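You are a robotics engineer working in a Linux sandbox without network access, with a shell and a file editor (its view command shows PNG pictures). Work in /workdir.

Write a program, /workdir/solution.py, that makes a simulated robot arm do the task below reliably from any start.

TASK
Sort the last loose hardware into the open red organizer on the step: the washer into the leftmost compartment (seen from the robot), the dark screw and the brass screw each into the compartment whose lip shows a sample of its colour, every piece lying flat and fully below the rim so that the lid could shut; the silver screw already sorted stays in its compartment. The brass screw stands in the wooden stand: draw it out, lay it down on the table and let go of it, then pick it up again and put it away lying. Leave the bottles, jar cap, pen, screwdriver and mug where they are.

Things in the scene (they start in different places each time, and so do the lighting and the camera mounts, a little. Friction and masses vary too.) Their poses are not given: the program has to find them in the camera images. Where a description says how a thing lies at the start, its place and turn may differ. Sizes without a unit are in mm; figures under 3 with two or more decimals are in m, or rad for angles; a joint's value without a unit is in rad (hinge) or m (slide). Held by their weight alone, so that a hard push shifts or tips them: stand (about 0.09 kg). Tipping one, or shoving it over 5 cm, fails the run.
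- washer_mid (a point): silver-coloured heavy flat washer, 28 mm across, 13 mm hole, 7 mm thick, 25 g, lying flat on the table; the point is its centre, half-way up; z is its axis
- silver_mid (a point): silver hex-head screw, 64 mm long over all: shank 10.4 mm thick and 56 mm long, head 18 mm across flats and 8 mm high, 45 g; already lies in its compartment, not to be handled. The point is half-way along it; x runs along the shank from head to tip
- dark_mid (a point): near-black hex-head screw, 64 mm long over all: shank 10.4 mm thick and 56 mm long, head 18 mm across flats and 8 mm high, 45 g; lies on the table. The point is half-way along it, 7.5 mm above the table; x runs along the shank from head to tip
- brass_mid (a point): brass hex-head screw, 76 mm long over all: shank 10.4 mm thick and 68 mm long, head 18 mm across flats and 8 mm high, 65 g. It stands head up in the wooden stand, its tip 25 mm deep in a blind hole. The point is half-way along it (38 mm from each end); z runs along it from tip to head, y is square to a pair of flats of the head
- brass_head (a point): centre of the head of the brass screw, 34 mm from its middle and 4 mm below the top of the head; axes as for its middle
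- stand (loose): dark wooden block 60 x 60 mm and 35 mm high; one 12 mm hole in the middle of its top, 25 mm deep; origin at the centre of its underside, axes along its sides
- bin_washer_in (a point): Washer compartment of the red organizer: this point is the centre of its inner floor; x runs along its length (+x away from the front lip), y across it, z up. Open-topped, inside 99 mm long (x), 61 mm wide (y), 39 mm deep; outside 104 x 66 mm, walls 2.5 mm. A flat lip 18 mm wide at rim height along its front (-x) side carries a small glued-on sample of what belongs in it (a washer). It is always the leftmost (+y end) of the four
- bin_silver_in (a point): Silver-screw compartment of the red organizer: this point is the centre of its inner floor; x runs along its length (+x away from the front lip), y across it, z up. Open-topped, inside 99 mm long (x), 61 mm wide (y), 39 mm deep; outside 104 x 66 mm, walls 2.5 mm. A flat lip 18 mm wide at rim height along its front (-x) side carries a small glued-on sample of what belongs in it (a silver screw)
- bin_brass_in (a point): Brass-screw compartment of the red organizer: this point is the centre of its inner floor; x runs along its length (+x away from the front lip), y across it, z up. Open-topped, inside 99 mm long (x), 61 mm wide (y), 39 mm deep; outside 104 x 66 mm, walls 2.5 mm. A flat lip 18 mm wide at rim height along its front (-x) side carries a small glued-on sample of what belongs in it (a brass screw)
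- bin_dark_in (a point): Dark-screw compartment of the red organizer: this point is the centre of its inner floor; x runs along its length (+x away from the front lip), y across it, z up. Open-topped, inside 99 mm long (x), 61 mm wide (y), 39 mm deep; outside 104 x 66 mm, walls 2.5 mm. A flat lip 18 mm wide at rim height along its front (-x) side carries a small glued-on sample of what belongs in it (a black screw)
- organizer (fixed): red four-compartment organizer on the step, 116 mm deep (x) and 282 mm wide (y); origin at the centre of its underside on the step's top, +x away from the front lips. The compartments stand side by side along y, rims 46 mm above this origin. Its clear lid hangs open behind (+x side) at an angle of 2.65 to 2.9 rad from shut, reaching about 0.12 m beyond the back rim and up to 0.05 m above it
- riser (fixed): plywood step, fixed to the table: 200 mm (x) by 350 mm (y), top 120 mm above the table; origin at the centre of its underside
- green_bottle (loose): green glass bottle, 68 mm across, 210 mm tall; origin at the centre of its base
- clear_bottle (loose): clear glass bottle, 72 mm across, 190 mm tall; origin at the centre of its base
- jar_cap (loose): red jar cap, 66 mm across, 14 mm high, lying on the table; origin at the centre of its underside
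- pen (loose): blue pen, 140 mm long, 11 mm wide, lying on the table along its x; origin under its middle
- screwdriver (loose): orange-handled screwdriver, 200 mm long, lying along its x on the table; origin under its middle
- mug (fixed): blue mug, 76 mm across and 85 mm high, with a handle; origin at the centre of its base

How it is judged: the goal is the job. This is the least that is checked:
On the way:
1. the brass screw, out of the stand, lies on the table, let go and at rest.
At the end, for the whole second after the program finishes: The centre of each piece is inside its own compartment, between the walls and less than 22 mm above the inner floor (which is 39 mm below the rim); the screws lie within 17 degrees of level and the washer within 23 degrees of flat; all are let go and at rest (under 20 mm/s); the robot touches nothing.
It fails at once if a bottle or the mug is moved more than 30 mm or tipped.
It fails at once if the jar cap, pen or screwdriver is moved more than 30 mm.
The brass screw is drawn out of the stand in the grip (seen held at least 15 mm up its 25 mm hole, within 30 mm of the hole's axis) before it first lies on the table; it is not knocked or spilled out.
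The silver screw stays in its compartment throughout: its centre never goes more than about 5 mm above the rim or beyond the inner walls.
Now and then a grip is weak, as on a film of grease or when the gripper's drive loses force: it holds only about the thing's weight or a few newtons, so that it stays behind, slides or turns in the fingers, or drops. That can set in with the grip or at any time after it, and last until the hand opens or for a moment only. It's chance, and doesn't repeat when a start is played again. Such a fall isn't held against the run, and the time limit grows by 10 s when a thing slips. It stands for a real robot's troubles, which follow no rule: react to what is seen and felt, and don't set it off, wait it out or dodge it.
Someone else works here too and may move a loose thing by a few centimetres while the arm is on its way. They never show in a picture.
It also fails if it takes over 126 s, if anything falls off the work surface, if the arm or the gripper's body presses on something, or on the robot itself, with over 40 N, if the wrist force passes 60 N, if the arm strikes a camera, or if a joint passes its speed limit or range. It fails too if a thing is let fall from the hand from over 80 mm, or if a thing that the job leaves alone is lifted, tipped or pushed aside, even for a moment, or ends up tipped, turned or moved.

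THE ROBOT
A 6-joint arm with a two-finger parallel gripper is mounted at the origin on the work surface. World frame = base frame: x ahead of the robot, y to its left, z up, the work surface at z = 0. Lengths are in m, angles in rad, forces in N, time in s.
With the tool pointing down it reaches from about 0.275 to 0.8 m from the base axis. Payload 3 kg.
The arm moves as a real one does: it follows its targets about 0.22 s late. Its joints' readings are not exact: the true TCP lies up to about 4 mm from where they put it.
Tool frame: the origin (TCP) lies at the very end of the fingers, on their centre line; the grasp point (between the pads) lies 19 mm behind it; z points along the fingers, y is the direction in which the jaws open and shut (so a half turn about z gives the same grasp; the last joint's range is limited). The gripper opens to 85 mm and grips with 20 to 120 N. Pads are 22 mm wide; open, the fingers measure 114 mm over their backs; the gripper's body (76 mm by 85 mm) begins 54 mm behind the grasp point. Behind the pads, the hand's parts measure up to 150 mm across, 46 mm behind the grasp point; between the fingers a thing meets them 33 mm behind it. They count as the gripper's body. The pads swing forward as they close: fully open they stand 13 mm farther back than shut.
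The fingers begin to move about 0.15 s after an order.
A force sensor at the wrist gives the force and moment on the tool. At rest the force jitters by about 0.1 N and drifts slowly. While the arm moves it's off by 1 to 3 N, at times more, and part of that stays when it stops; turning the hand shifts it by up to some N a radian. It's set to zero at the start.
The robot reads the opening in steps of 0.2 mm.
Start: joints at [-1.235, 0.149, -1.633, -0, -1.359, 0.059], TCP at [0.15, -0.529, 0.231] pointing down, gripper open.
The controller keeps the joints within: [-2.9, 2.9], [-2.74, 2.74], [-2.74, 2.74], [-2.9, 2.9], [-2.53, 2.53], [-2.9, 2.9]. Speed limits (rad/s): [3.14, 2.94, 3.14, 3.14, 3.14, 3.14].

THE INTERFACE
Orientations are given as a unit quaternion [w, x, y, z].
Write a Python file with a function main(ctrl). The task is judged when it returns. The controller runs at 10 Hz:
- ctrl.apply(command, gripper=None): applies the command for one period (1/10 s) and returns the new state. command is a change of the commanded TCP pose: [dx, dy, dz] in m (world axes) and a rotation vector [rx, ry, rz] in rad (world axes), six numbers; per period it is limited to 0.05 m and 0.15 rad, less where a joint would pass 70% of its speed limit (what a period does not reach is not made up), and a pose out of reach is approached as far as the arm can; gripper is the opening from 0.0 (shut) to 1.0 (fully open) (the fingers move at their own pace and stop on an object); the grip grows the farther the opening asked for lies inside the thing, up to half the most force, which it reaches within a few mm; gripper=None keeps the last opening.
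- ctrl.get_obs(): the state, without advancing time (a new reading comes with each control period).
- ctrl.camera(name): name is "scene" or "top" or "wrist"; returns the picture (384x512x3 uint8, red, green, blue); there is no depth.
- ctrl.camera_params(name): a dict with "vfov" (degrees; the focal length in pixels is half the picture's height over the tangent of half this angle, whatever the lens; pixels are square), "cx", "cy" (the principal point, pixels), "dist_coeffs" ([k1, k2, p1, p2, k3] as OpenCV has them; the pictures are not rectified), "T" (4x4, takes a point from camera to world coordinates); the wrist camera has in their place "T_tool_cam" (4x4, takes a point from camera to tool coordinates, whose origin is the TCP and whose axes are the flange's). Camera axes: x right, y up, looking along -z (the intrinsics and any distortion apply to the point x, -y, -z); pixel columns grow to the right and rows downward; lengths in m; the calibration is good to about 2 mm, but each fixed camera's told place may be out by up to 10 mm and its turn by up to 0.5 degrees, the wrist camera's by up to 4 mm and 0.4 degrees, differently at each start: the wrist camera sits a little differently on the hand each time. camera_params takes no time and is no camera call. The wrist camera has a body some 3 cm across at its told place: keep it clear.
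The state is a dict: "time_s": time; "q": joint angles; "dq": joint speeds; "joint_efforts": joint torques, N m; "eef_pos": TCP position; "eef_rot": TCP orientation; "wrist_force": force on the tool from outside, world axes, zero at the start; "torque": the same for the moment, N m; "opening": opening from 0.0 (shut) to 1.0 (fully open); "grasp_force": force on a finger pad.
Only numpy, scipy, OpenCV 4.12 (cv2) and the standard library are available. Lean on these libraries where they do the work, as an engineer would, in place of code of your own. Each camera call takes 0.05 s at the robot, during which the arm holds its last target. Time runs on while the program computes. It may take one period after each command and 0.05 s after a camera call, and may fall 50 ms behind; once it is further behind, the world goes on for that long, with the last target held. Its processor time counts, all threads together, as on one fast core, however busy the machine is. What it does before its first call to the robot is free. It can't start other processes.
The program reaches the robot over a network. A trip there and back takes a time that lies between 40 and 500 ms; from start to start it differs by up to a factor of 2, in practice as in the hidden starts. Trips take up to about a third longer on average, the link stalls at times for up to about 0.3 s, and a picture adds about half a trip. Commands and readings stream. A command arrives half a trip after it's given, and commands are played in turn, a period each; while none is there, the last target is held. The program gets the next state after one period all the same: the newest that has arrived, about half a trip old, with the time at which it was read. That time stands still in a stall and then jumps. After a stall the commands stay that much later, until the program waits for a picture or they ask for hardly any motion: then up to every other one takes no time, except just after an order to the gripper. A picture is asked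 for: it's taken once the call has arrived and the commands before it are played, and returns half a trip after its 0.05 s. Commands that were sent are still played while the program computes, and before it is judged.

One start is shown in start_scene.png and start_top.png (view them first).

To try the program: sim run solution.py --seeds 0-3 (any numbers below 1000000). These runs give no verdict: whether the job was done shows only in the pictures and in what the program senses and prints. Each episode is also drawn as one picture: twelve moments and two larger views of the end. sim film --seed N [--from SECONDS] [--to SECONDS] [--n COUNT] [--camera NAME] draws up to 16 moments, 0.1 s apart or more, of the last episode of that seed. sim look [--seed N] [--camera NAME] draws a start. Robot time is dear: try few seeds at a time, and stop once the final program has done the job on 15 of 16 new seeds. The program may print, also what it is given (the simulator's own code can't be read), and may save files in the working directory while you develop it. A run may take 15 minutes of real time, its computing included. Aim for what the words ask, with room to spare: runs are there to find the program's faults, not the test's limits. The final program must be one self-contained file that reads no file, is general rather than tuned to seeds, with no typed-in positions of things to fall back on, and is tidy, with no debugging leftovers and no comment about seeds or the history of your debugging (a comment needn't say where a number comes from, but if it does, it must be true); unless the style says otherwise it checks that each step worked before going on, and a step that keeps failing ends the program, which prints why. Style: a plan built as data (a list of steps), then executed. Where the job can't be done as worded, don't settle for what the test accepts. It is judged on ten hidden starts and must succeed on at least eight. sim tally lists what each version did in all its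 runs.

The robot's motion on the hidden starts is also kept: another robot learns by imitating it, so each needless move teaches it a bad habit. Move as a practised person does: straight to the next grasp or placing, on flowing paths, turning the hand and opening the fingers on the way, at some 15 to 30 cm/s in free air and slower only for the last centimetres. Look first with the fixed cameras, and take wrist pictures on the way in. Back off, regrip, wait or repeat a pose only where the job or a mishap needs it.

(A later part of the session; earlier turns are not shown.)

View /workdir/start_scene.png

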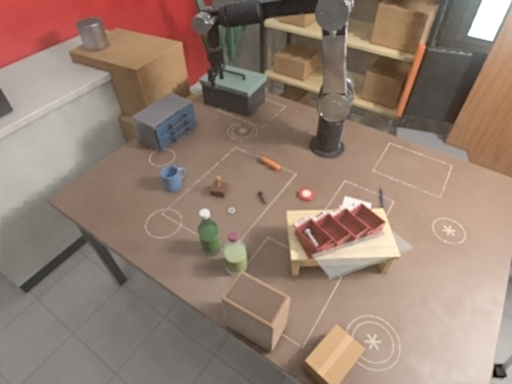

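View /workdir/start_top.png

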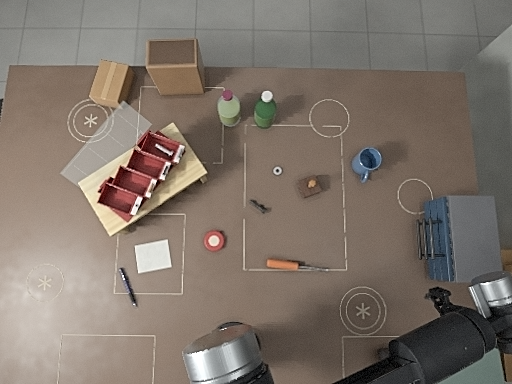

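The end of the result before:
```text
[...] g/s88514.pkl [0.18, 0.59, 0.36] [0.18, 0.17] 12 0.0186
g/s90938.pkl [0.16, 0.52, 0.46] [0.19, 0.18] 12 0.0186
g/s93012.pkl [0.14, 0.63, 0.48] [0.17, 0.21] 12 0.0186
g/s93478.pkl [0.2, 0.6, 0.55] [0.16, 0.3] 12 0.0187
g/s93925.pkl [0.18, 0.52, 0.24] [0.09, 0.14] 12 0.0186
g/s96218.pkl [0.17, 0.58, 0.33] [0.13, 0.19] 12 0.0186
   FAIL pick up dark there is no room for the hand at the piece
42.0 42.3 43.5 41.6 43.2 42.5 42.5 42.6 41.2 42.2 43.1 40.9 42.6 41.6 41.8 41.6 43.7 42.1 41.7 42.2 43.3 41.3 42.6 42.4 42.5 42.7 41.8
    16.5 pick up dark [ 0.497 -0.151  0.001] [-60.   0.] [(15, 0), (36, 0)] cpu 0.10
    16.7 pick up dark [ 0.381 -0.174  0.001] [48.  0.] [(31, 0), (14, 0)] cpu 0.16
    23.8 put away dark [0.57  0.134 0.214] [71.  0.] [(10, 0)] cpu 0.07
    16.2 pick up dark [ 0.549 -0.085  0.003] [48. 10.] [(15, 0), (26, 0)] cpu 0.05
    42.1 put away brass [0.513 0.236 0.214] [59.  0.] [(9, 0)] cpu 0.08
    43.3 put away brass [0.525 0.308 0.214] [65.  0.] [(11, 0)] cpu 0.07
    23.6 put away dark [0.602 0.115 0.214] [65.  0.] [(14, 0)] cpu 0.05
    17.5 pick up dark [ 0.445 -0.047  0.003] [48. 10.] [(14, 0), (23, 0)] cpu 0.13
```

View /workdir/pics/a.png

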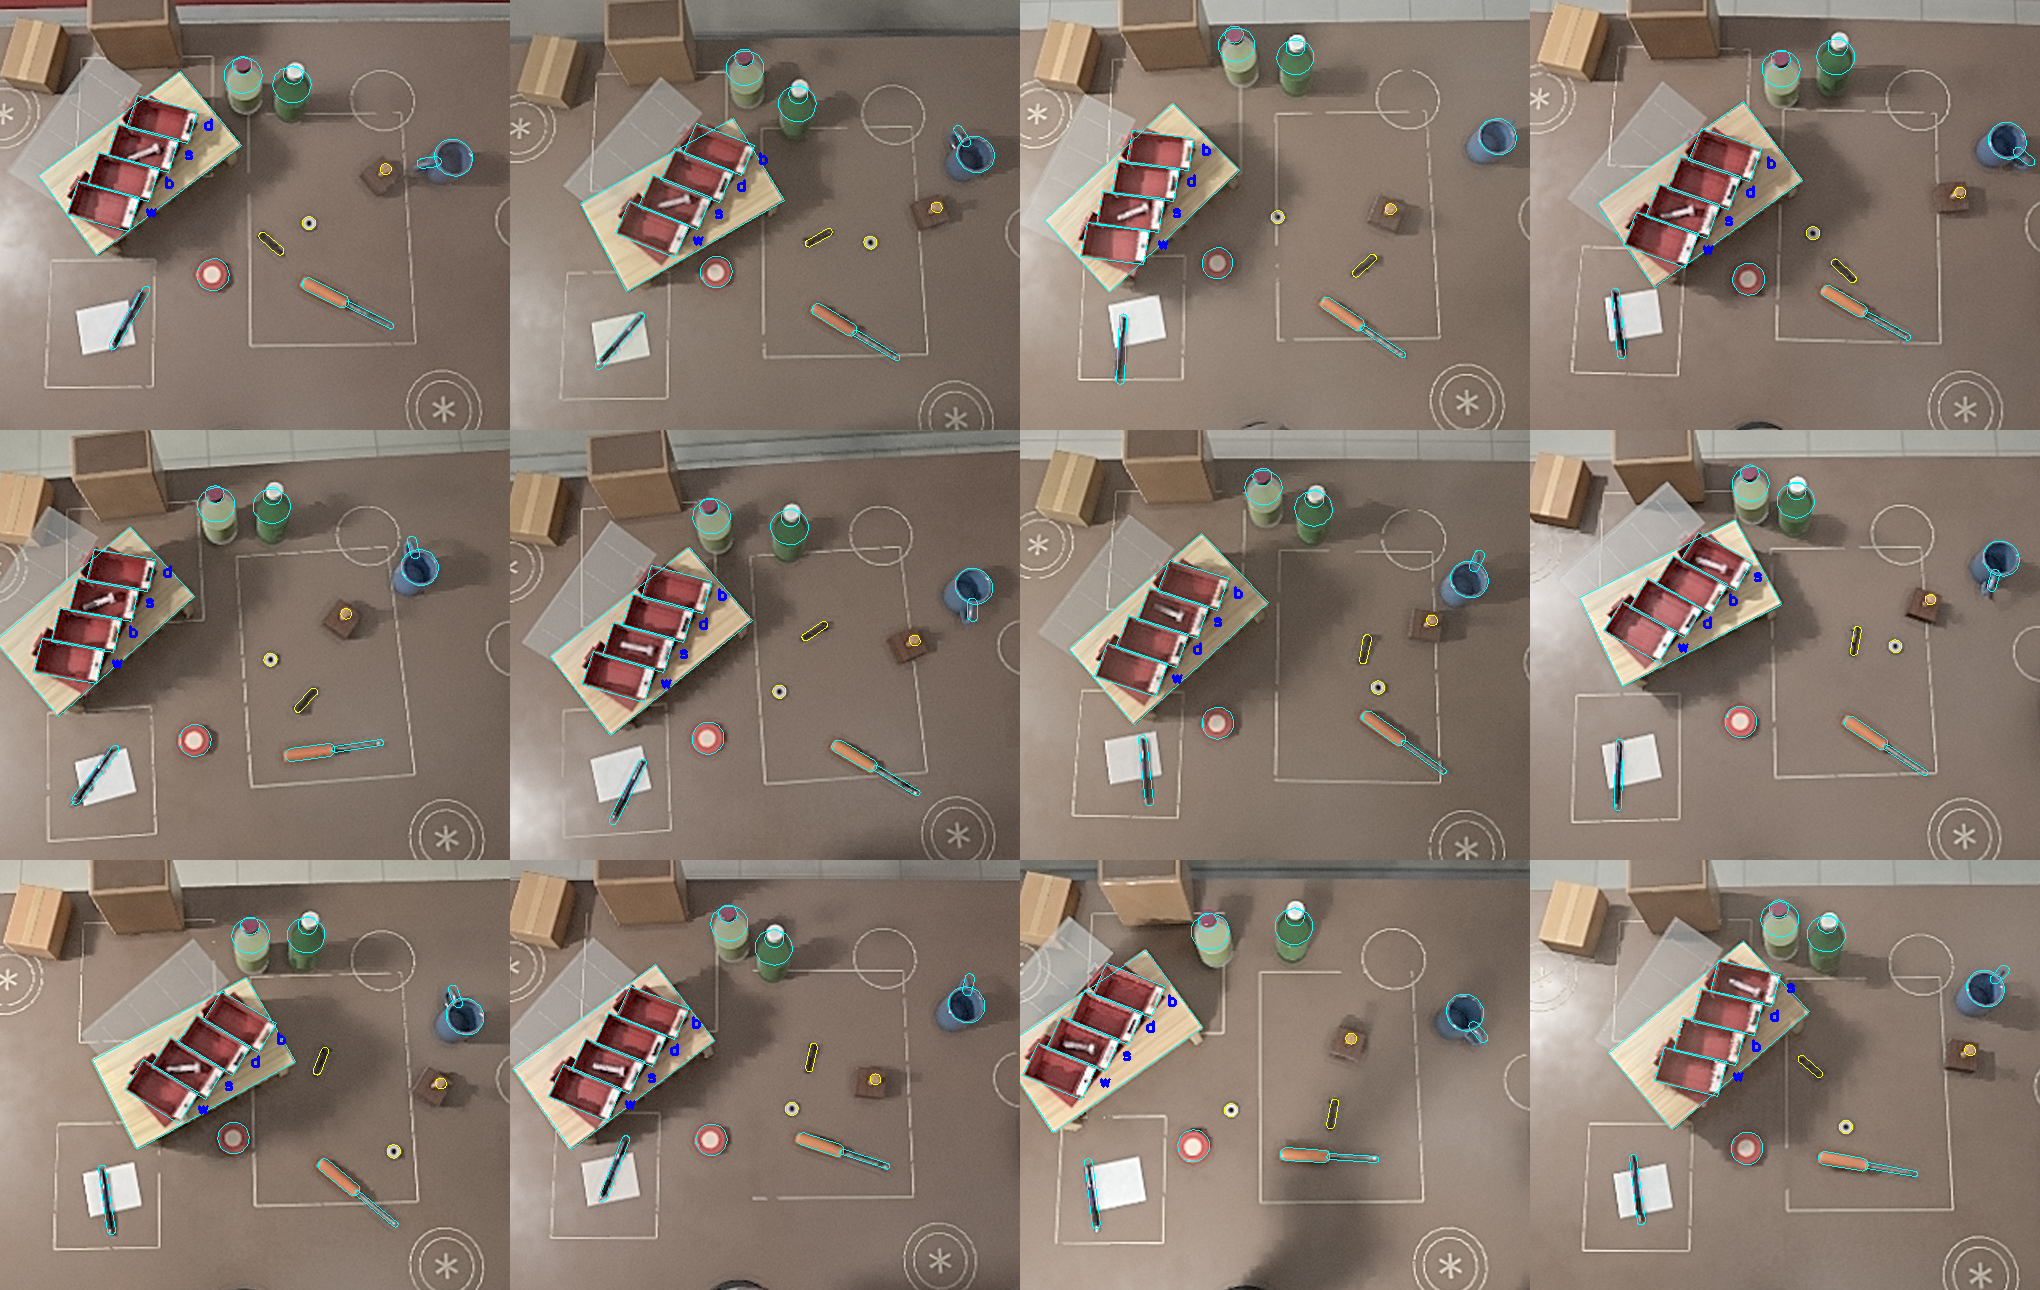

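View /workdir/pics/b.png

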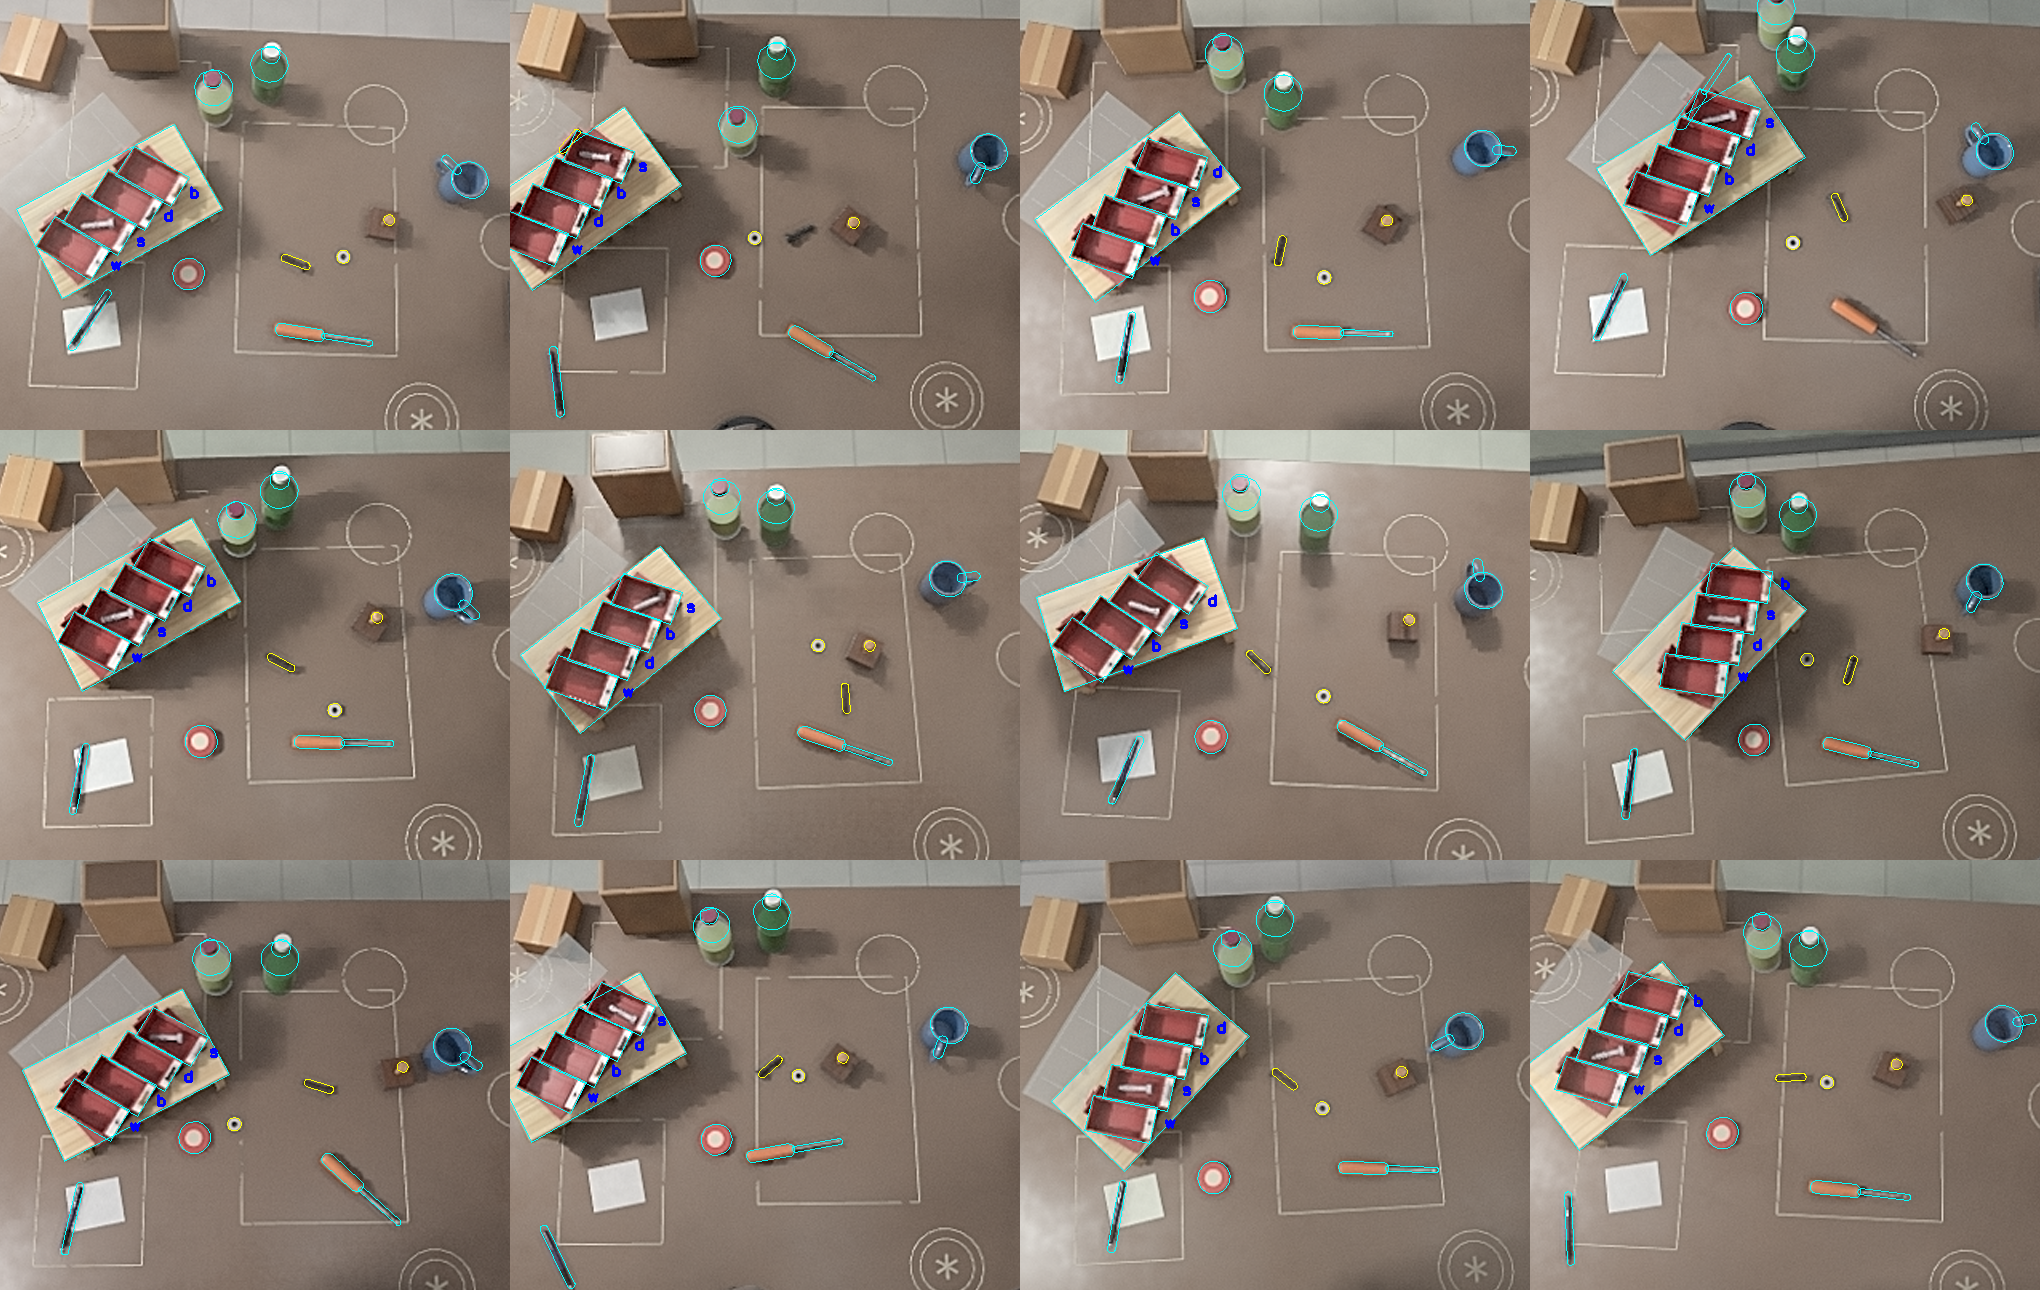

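```bash
cd /workdir && wc -l src/* && cat src/a_head.py src/b_vision.py src/c_scene.py
```

```bash
cd /workdir && cat src/f_job.py; cat t_new.py
```

```bash
cd /workdir && cat src/e_cal.py src/d_arm.py
```

```text
   64 src/a_head.py
  163 src/b_vision.py
  302 src/c_scene.py
  255 src/d_arm.py
   52 src/e_cal.py
  444 src/f_job.py
 1280 total
"""Sort a washer, a dark screw and a brass screw into the red organizer.

The top camera maps the table.  The wrist camera fixes each piece and each compartment on the
way in and checks each placing on the way out.  Grasps and paths are chosen for clearance with
a sphere model of the hand.  The job itself is the list of steps in PLAN, at the end.

A hand pose is the array [x, y, z, yaw, tilt]: the TCP, the heading of the tool's x axis (the
camera's side), and how far the fingers swing from straight down towards that heading.
"""
from dataclasses import dataclass, field, replace

import cv2
import numpy as np
from scipy.optimize import least_squares
from scipy.spatial.transform import Rotation

cv2.setNumThreads(1)

# Things (m)
STEP_TOP, BIN_FLOOR, BIN_RIM = 0.120, 0.127, 0.166
BIN_LENGTH, BIN_WIDTH, BIN_PITCH, BIN_STAGGER = 0.099, 0.061, 0.0635, 0.0187
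LABEL_HALF, LABEL_AHEAD = (0.00775, 0.02725), 0.0624    # the white label on a compartment's lip
STAND_TOP, BRASS_HEAD_Z = 0.035, 0.082
WIDTH = {"washer": 0.028, "dark": 0.0104, "brass": 0.0104}     # between the pads
LENGTH = {"washer": 0.028, "dark": 0.064, "brass": 0.076}
MID_HEIGHT = {"washer": 0.007, "dark": 0.0075, "brass": 0.0075}  # of what the cameras see of it
BALANCE = 0.005                                         # from a screw's middle towards its head
SEEN = {"washer": 0.38, "dark": 0.36, "brass": 0.2}     # contrast of a sure sighting from the wrist
WORK_AREA = np.array([0.48, 0.04]), np.array([0.36, 0.56])  # centre and half size: what is searched

# Hand (m)
STROKE, PAD_HALF = 0.085, 0.011


class Failure(Exception):
    """A step did not work."""


class Lost(Failure):
    """A piece has to be searched for."""


class Blocked(Failure):
    """The hand has run into something."""


class GiveUp(Failure):
    """Trying again would not help."""


def heading(angle):
    return np.array([np.cos(angle), np.sin(angle)])


def to_local(xy, origin, yaw):
    d = np.asarray(xy)[..., :2] - origin
    c, s = np.cos(yaw), np.sin(yaw)
    return d[..., 0] * c + d[..., 1] * s, d[..., 1] * c - d[..., 0] * s


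def wrap(angle, period=2 * np.pi):
    return (angle + period / 2) % period - period / 2


# ---------------------------------------------------------------------------------- pictures

class View:
    """A picture and the pose of the camera that took it."""

    def __init__(self, image, params, pose):
        self.image, self.params, self.pose = image, params, np.array(pose, float)
        self.focal = image.shape[0] / 2 / np.tan(np.radians(params["vfov"]) / 2)
        self.centre = np.array([params["cx"], params["cy"]])
        self.k1, self.k2 = params["dist_coeffs"][:2]
        self.clear = np.full(image.shape[:2], 255, np.uint8)    # zero where the hand hides things
        self.hand = None                                        # the tool's pose, in a wrist view

    def project(self, points):
        c = (points - self.pose[:3, 3]) @ self.pose[:3, :3]
        xy = np.clip(c[..., :2] * [1, -1] / np.maximum(-c[..., 2:], 1e-3), -1.5, 1.5)
        r2 = xy[..., :1] ** 2 + xy[..., 1:] ** 2
        return self.centre + self.focal * xy * (1 + r2 * (self.k1 + r2 * self.k2))

    def sample(self, points):
        """Colours at a 2-D array of world points, and whether each is in sight."""
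        uv = self.project(points).astype(np.float32)
        rgb = cv2.remap(self.image, uv, None, cv2.INTER_LINEAR, borderMode=cv2.BORDER_REPLICATE)
        return rgb.astype(np.float32), cv2.remap(self.clear, uv, None, cv2.INTER_NEAREST) > 0

    def shift(self, xy, z_from, z_to):
        """Where the line of sight through a point at one height passes another height."""
        eye = self.pose[:3, 3]
        return eye[:2] + (xy - eye[:2]) * (eye[2] - z_to) / (eye[2] - z_from)


def log_colours(rgb):
    """Brightness, redness and yellowness as logarithms, so that shadows hardly change the hues."""
    r, g, b = np.moveaxis(np.log(rgb + np.float32(10)), -1, 0)
    return (r + g + b) / 3, r - g, g - b


class Patch:
    """A view resampled to scale on a level plane; columns run along x and rows along y."""

    def __init__(self, view, z, centre, half, res):
        nx, ny = np.ceil(np.broadcast_to(half, 2) / res).astype(int)
        x, y = np.meshgrid(np.arange(-nx, nx + 1) * res, np.arange(-ny, ny + 1) * res)
        self.xy, self.res = np.stack([x, y], -1) + centre, res
        rgb, self.seen = view.sample(np.dstack([self.xy, np.full(x.shape, z)]))
        self.light, self.red, self.yellow = log_colours(rgb)

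    def match(self, feature, shape, yaws=(0.0,), allowed=None):
        """Best (xy, yaw, contrast) of a shape that stands out in the feature image."""
        radius, regions = shape
        n = int(np.ceil(radius / self.res))
        grid = np.stack(np.meshgrid(*[np.arange(-n, n + 1) * self.res] * 2), -1)
        if self.seen.any():
            feature = np.where(self.seen, feature, np.median(feature[self.seen]))
        feature = np.ascontiguousarray(feature, np.float32)
        best = None
        for yaw in yaws:
            maps = []
            for inside, outside in regions(*to_local(grid, 0.0, yaw)):
                a, b = (np.clip(0.5 - d / self.res, 0, 1) for d in (inside, outside))
                kernel = (a / a.sum() - b / b.sum()).astype(np.float32)
                maps.append(cv2.matchTemplate(feature, kernel, cv2.TM_CCORR))
            score = (np.mean(maps, 0) + np.min(maps, 0)) / 2
            masked = score if allowed is None else np.where(allowed[n:-n, n:-n], score, -9)
            row, col = np.unravel_index(masked.argmax(), score.shape)
            if best is None or masked[row, col] > best[2]:
                xy = self.xy[row + n, col + n] + self.res * np.array(
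                    [peak_offset(score[row], col), peak_offset(score[:, col], row)])
                best = xy, yaw, float(masked[row, col])
        return best

    def blob(self, mask):
        """The world points of the largest connected part of a mask."""
        count, labels, stats, _ = cv2.connectedComponentsWithStats((mask & self.seen).astype(np.uint8))
        if count < 2:
            return np.zeros((0, 2))
        return self.xy[labels == 1 + stats[1:, cv2.CC_STAT_AREA].argmax()]


def peak_offset(values, i):
    """Sub-sample place of the peak at index i."""
    if not 0 < i < len(values) - 1:
        return 0.0
    a, b, c = values[i - 1:i + 2]
    return float(np.clip((a - c) / min(2 * (a - 2 * b + c), -1e-9), -0.5, 0.5))


# A shape is (radius, regions); regions(u, v) gives pairs of signed distances: a part of the
# thing, and the surroundings that this part must stand out from.

def box(u, v, half_u, half_v):
    return np.maximum(abs(u) - half_u, abs(v) - half_v)


def ring(u, v, inner, outer):
    r = np.hypot(u, v)
    return np.maximum(inner - r, r - outer)


def disc_shape(radius, rim):
    return radius + rim, lambda u, v: [(np.hypot(u, v) - radius, ring(u, v, radius, radius + rim))]


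def slab_shape(half_u, half_v, rim):
    def regions(u, v):
        d = box(u, v, half_u, half_v)
        return [(abs(d + rim / 2) - rim / 2, abs(d - rim / 2) - rim / 2)]
    return np.hypot(half_u + rim, half_v + rim), regions


def washer_shape():
    def regions(u, v):
        face, around = ring(u, v, 0.0065, 0.014), ring(u, v, 0.014, 0.020)
        quarters = [np.maximum(a * u, b * v) for a in (1, -1) for b in (1, -1)]
        return [(face, np.hypot(u, v) - 0.0065)] + [
            (np.maximum(face, q), np.maximum(around, q)) for q in quarters]
    return 0.020, regions


def screw_shape(length, with_head):
    """A lying screw: a plain bar, with room for its shadow, or with its head, u running to the tip."""
    half, gap = length / 2, 0.0 if with_head else 0.005

    def regions(u, v):
        body = box(u, v, half, 0.0052)
        if with_head:
            body = np.minimum(body, box(u + half - 0.004, v, 0.004, 0.0095))
        around = abs(body - gap - 0.004) - 0.004
        return [pair for s in (1, -1) for pair in (
            (np.maximum(body, s * u), np.maximum(around, s * v)),
            (np.maximum(body, half - 0.012 - s * u), box(u - s * (half + gap + 0.005), v, 0.005, 0.006)))]
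    return half + gap + 0.014, regions


def labels_shape(stagger, slots, about):
    """The labels of some compartments, about the label of compartment number `about`."""
    def regions(u, v):
        places = [(u + (k - about) * stagger, v + (k - about) * BIN_PITCH) for k in slots]
        d = np.min([box(a, b, *LABEL_HALF) for a, b in places], 0)
        sample = np.min([box(a + 0.006, b, 0.011, 0.017) for a, b in places], 0)
        return [(np.maximum(abs(d + 0.002) - 0.002, -sample), np.maximum(abs(d - 0.002) - 0.002, -sample))]
    return (max(abs(k - about) for k in slots) + 0.5) * np.hypot(BIN_PITCH, stagger) + 0.004, regions


def piece_feature(patch, name, on_red, fine=False):
    """An image in which the piece is high.

    The dark screw is found as darker and greyer than its ground, then told from its shadow by
    its greyness.  A compartment's floor is dark too, so there greyness alone counts.
    """
    if name == "washer":
        return patch.light - 2.0 * (patch.red + patch.yellow)
    if name == "brass":
        return 2.5 * np.minimum(patch.yellow, 1.3 * patch.red)
    if on_red:
        return -2.0 * (np.minimum(patch.red, 0.5) + np.maximum(patch.light - 4.8, 0))
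    if fine:
        return -0.2 * patch.light - 3.0 * (np.minimum(patch.red, 0.2) + np.minimum(patch.yellow, 0.1))
    dark = 7.0 - patch.light - 3.0 * np.clip(patch.red + patch.yellow, 0.03, 0.35)
    ground = cv2.medianBlur(np.clip(60 * dark, 0, 255).astype(np.uint8), 2 * int(0.025 / patch.res) + 1) / 60
    return np.maximum(dark - ground, 0)


# ------------------------------------------------------------------------------------- scene

@dataclass
class Solid:
    """An upright box with rounded corners; with no length or width it is a cylinder."""
    xy: np.ndarray
    top: float
    radius: float = 0.0
    half: tuple = (0.0, 0.0)
    yaw: float = 0.0
    bottom: float = 0.0

    def outline_distance(self, points):
        u, v = to_local(points, self.xy, self.yaw)
        return corner_distance(abs(u) - self.half[0], abs(v) - self.half[1]) - self.radius

    def distance(self, points):
        z = points[..., 2]
        return corner_distance(self.outline_distance(points), np.maximum(z - self.top, self.bottom - z))


# The robot's own column, and the unsurveyed ground beyond the work area, which is kept clear of.
BOUNDS = [Solid(np.zeros(2), 0.6, 0.09),
          Solid(WORK_AREA[0] + [WORK_AREA[1][0] + 0.2, 0], 0.15, 0, (0.2, 1.0)),
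          Solid(WORK_AREA[0] - [0, WORK_AREA[1][1] + 0.22], 0.15, 0, (1.0, 0.2))]


def corner_distance(a, b):
    return np.hypot(np.maximum(a, 0), np.maximum(b, 0)) + np.minimum(np.maximum(a, b), 0)


@dataclass
class Piece:
    """Where a piece is: its middle, its axis, and the height of what it lies on."""
    name: str
    xy: np.ndarray
    yaw: float = 0.0
    base: float = 0.0
    standing: bool = False
    score: float = 0.0

    def confirms(self, expected):
        """A sure sighting counts anywhere; a faint one, as in glare, only where it was expected."""
        near = np.linalg.norm(self.xy - expected) < 0.012
        return self.score > SEEN[self.name] / (2 if near else 1)

    def solids(self):
        if self.standing:
            return [Solid(self.xy, BRASS_HEAD_Z + 0.004, 0.011)]
        if self.name == "washer":
            return [Solid(self.xy, self.base + 0.007, 0.014)]
        return [Solid(self.xy, self.base + 0.016, 0.008, (LENGTH[self.name] / 2 - 0.008, 0), self.yaw)]


@dataclass
class Organizer:
    """Four compartments, numbered from the left; each stands `stagger` ahead of the one before."""
    xy: np.ndarray      # the middle of the row of labels
    yaw: float
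    stagger: float
    slots: dict = field(default_factory=dict)

    def label(self, k):
        return self.xy - (k - 1.5) * (self.stagger * heading(self.yaw)
                                      + BIN_PITCH * heading(self.yaw + np.pi / 2))

    def centre(self, k):
        return self.label(k) + LABEL_AHEAD * heading(self.yaw)

    def inside(self, k, xy, margin=0.0):
        return box(*to_local(xy, self.centre(k), self.yaw), BIN_LENGTH / 2, BIN_WIDTH / 2) < margin

    def solids(self, opened=None):
        """The compartments as blocks, except for the opened one, which is given its walls."""
        along, across = heading(self.yaw), heading(self.yaw + np.pi / 2)
        half_u, half_v, wall = BIN_LENGTH / 2, BIN_WIDTH / 2, 0.00125
        solids = []
        for k in range(4):
            parts = [(-0.009, 0, half_u + 0.0115, half_v + 2 * wall)]
            if k == opened:
                parts = [(0, half_v + wall, half_u, wall), (0, -half_v - wall, half_u, wall),
                         (half_u + wall, 0, wall, half_v), (-half_u - 0.010, 0, 0.010, half_v)]
            solids += [Solid(self.centre(k) + u * along + v * across, BIN_RIM, 0, (a, b), self.yaw, STEP_TOP)
                       for u, v, a, b in parts]
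        back = self.yaw - np.arctan2(self.stagger, BIN_PITCH)
        lid = self.centre(1.5) + 0.135 * heading(back)
        return solids + [Solid(lid, BIN_RIM + 0.05, 0, (0.05, 0.145), back, BIN_RIM)]


def whiteness(patch):
    return patch.light - 1.5 * np.abs(patch.red) - 1.5 * np.abs(patch.yellow)


def work_patch(view, z, res, border=0.06):
    return Patch(view, z, WORK_AREA[0], WORK_AREA[1] + border, res)


def in_reach(xy):
    return (np.linalg.norm(xy, axis=-1) < 0.79) & (xy[..., 0] > 0.12)


def hidden(view, xy, z, solids, margin=0.0):
    """Which points at height z lie in, or are seen behind, one of the solids."""
    mask = np.zeros(xy.shape[:-1], bool)
    for solid in solids:
        rise = np.linalg.norm(view.shift(solid.xy, 0.0, solid.top) - solid.xy)
        extent = np.hypot(*solid.half) + solid.radius + margin + 1.5 * rise
        near = (abs(xy[..., 0] - solid.xy[0]) < extent) & (abs(xy[..., 1] - solid.xy[1]) < extent)
        points = xy[near]
        mask[near] |= np.any([solid.outline_distance(view.shift(points, z, level)) < margin
                              for level in np.linspace(solid.bottom, solid.top, 2 + int(solid.top / 0.05))], 0)
    return mask


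def long_axis(points):
    d = points - points.mean(0)
    axis = np.linalg.eigh(d.T @ d)[1][:, 1]
    return np.arctan2(axis[1], axis[0])


def sample_colour(view, organizer, k):
    """(darkness, yellowness) of the sample on a lip, against the white label around it."""
    patch = Patch(view, BIN_RIM + 0.002, organizer.label(k), 0.03, 0.001)
    u, v = to_local(patch.xy, organizer.label(k), organizer.yaw)
    sample = box(u, v, 0.004, 0.012) < 0
    white = np.percentile(patch.light[box(u, v, *LABEL_HALF) < 0], 85)
    return white - patch.light[sample].mean(), patch.yellow[sample].mean()


def find_organizer(view):
    patch = work_patch(view, BIN_RIM, 0.004)
    red = patch.blob(patch.red > 0.28)
    if len(red) * patch.res ** 2 < 0.012:
        raise Failure("the organizer is not in the top picture")
    middle, back = red.mean(0), long_axis(red) + np.pi / 2
    if heading(back) @ middle < 0:
        back += np.pi
    fits = []
    for stagger in (-BIN_STAGGER, 0.0, BIN_STAGGER):
        yaw = back + np.arctan2(stagger, BIN_PITCH)
        patch = Patch(view, BIN_RIM, middle - LABEL_AHEAD * heading(yaw), 0.165, 0.003)
        fits.append(patch.match(whiteness(patch), labels_shape(stagger, range(4), 1.5),
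                                yaw + np.radians(np.arange(-8, 9, 2))) + (stagger,))
    xy, yaw, _, stagger = max(fits, key=lambda fit: fit[2])
    organizer = Organizer(xy, wrap(yaw), stagger)
    organizer = refine_organizer(organizer, find_labels(view, organizer, range(4)))
    colours = {k: sample_colour(view, organizer, k) for k in (1, 2, 3)}
    floor = Patch(view, BIN_FLOOR + 0.010, organizer.centre(2), 0.15, 0.003)
    reds = {k: floor.red[organizer.inside(k, floor.xy, -0.006)] for k in colours}
    silver = min(reds, key=lambda k: np.percentile(reds[k], 6) / np.percentile(reds[k], 70))
    dark, brass = sorted(set(colours) - {silver}, key=lambda k: colours[k][1] - 0.15 * colours[k][0])
    organizer.slots.update(washer=0, silver=silver, dark=dark, brass=brass)
    return organizer


def find_labels(view, organizer, slots):
    """The middles of those labels that are wholly in sight."""
    found = {}
    for k in slots:
        patch = Patch(view, BIN_RIM, organizer.label(k), 0.054, 0.001)
        xy, _, score = patch.match(whiteness(patch), labels_shape(0.0, [0], 0), [organizer.yaw])
        if score > 0.3 and patch.seen[box(*to_local(patch.xy, xy, organizer.yaw), *LABEL_HALF) < 0.002].all():
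            found[k] = xy
    return found


def refine_organizer(organizer, found):
    """Fit the row of compartments to some of its labels."""
    if not found:
        return organizer

    def model(p):
        return replace(organizer, xy=p[:2], yaw=p[2], stagger=p[3])

    def misfit(p):
        errors = [model(p).label(k) - xy for k, xy in found.items()]
        return np.append(errors, [2 * (p[3] - organizer.stagger), 0.01 * (p[2] - organizer.yaw)])
    shift = np.median([xy - organizer.label(k) for k, xy in found.items()], 0)
    return model(least_squares(misfit, [*(organizer.xy + shift), organizer.yaw, organizer.stagger],
                               loss="cauchy", f_scale=0.001, x_scale=[1, 1, 10, 1]).x)


def find_step(view, organizer):
    """The step's board, and the two end panels that it stands on."""
    patch = Patch(view, STEP_TOP, organizer.centre(1.5), 0.30, 0.005)
    wood = np.minimum(patch.light + 2 * patch.yellow, np.percentile(patch.light + 2 * patch.yellow, 90))
    shape = slab_shape(0.100, 0.175, 0.012)
    xy, yaw, _ = patch.match(wood, shape, np.radians(np.arange(0, 180, 4)))
    xy, yaw, _ = patch.match(wood, shape, yaw + np.radians(np.arange(-3, 4)))
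    panels = [Solid(xy + s * 0.157 * heading(yaw + np.pi / 2), 0.1, 0, (0.100, 0.018), yaw) for s in (1, -1)]
    return Solid(xy, STEP_TOP, 0, (0.100, 0.175), yaw, 0.095), panels


def find_bottles(view):
    """Both bottles look greenish from base to shoulder."""
    layers = [work_patch(view, z, 0.005, 0.16) for z in (0.02, 0.06, 0.10, 0.14)]
    green = np.mean([np.clip(0.08 - p.red, 0, 0.15) * (p.yellow > 0.04) for p in layers], 0)
    bottles, allowed = [], np.ones(green.shape, bool)
    for _ in range(2):
        xy, _, score = layers[0].match(green, disc_shape(0.033, 0.012), allowed=allowed)
        allowed &= np.linalg.norm(layers[0].xy - xy, axis=-1) > 0.06
        if score > 0.02:
            bottles += [Solid(xy, 0.165, 0.037), Solid(xy, 0.21, 0.018)]
    return bottles


def find_mug(view):
    foot, patch, rim = (work_patch(view, z, 0.004, 0.10) for z in (0.0, 0.045, 0.085))
    xy, _, score = patch.match(np.mean([p.red + p.yellow < -0.08 for p in (foot, rim)], 0),
                               disc_shape(0.038, 0.012))
    if score < 0.3:
        return []
    solids = [Solid(xy, 0.085, 0.039)]
    handle = patch.blob((patch.red + patch.yellow < -0.05) & (np.linalg.norm(patch.xy - xy, axis=-1) < 0.08)
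                        & ~hidden(view, patch.xy, 0.045, solids, 0.005))
    if len(handle) > 2:
        yaw = np.arctan2(*(handle.mean(0) - xy)[::-1])
        solids.append(Solid(xy + 0.048 * heading(yaw), 0.075, 0.010, (0.015, 0), yaw))
    return solids


def find_low_clutter(view, tall):
    """The jar cap, the screwdriver and the pen."""
    patch = work_patch(view, 0.012, 0.003)
    allowed = in_reach(patch.xy) & ~hidden(view, patch.xy, 0.012, tall)
    turns = np.radians(np.arange(0, 180, 10))
    solids = []
    cap = 0.045, lambda u, v: [(ring(u, v, 0.022, 0.033), ring(u, v, 0.035, 0.045)),
                               (ring(u, v, 0.022, 0.033), np.hypot(u, v) - 0.016)]
    xy, _, score = patch.match(patch.red, cap, allowed=allowed)
    if score > 0.1:
        solids.append(Solid(xy, 0.014, 0.033))
    xy, yaw, score = patch.match(patch.red + patch.yellow, slab_shape(0.048, 0.012, 0.010), turns, allowed)
    if score > 0.1:
        near = np.linalg.norm(patch.xy - xy, axis=-1) < 0.065
        handle = patch.blob(near & (patch.red + patch.yellow > 0.45) & (patch.yellow > 0.16))
        if len(handle) > 100:
            xy, yaw = handle.mean(0), long_axis(handle)
        u, v = to_local(patch.xy, xy, yaw)
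        grey = [np.percentile(np.append(patch.red[box(u - s * 0.095, v, 0.035, 0.010) < 0], 1), 20)
                for s in (1, -1)]
        yaw += np.pi * np.argmin(grey)      # towards the steel blade
        solids += [Solid(xy, 0.026, 0.013, (0.038, 0), yaw),
                   Solid(xy + 0.100 * heading(yaw), 0.016, 0.006, (0.048, 0), yaw)]
    xy, yaw, score = patch.match(-patch.light - 3 * patch.yellow, slab_shape(0.068, 0.005, 0.008), turns,
                                 allowed & (patch.yellow < 0))
    if score > 0.2:
        solids.append(Solid(xy, 0.012, 0.008, (0.064, 0), yaw))
    return solids


def find_lying(view, name, base, centre, reach, res, allowed=None):
    """The likeliest place of a lying piece within `reach` of `centre`."""
    z = base + MID_HEIGHT[name]
    washer = name == "washer"
    shape = washer_shape() if washer else screw_shape(LENGTH[name], False)
    patch = Patch(view, z, centre, reach + shape[0] + res, res)
    xy, yaw, score = patch.match(piece_feature(patch, name, base == BIN_FLOOR), shape,
                                 [0.0] if washer else np.radians(np.arange(0, 180, 12)),
                                 patch.seen if allowed is None else patch.seen & allowed(patch.xy))
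    if score > SEEN[name] / 2 and view.hand is not None:
        shape = washer_shape() if washer else screw_shape(LENGTH[name], True)
        patch = Patch(view, z, xy, shape[0] + 0.010, 0.0013)
        feature = piece_feature(patch, name, base == BIN_FLOOR, fine=True)
        if not washer:
            yaw = patch.match(feature, shape, np.add.outer([yaw, yaw + np.pi], [-0.14, 0, 0.14]).ravel())[1]
        xy, yaw, _ = patch.match(feature, shape, [0.0] if washer else yaw + np.linspace(-0.07, 0.07, 5))
    return Piece(name, xy, yaw, base, score=score)


def find_standing(view, centre, reach, res, allowed=None):
    """The brass screw in its stand, by its head, which is yellower and brighter than the wood."""
    patch = Patch(view, BRASS_HEAD_Z, centre, reach + 0.025, res)

    def regions(u, v):
        head, around = np.hypot(u, v) - 0.010, ring(u, v, 0.011, 0.020)
        return [(head, np.maximum(around, np.maximum(a * u, b * v))) for a in (1, -1) for b in (1, -1)]
    xy, _, score = patch.match(2 * patch.yellow + 0.3 * patch.light, (0.020, regions),
                               allowed=None if allowed is None else allowed(patch.xy))
    return Piece("brass", xy, standing=True, score=score)


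def centre_on_walls(view, organizer, k):
    """Shift the organizer sideways so that the tops of the walls beside compartment k match the view."""
    res, reach = 0.00025, 56
    along, across = heading(organizer.yaw), heading(organizer.yaw + np.pi / 2)
    u, v = np.meshgrid(np.arange(0.0, 0.028, 0.001), np.arange(-reach - 14, reach + 15) * res)
    profiles = []
    for wall in range(max(k - 1, 0), min(k + 3, 5)):
        start = organizer.centre(wall - 0.5)
        rgb, seen = view.sample(np.dstack([start + u[..., None] * along + v[..., None] * across, 0 * u + BIN_RIM]))
        if seen.mean() > 0.8:
            light = np.median(log_colours(rgb)[0], axis=1)
            top = cv2.blur(light[:, None], (1, 7)).ravel()
            edges = top[14:-14] - top[4:-24], top[14:-14] - top[24:-4]
            profiles.append(np.clip(edges[0], -0.05, 0.15) + np.clip(edges[1], -0.05, 0.15))
    score = np.mean(profiles, 0) if profiles else np.zeros(1)
    if score.max() < 0.06:
        return organizer
    return replace(organizer, xy=organizer.xy + (score.argmax() - reach) * res * across)
```

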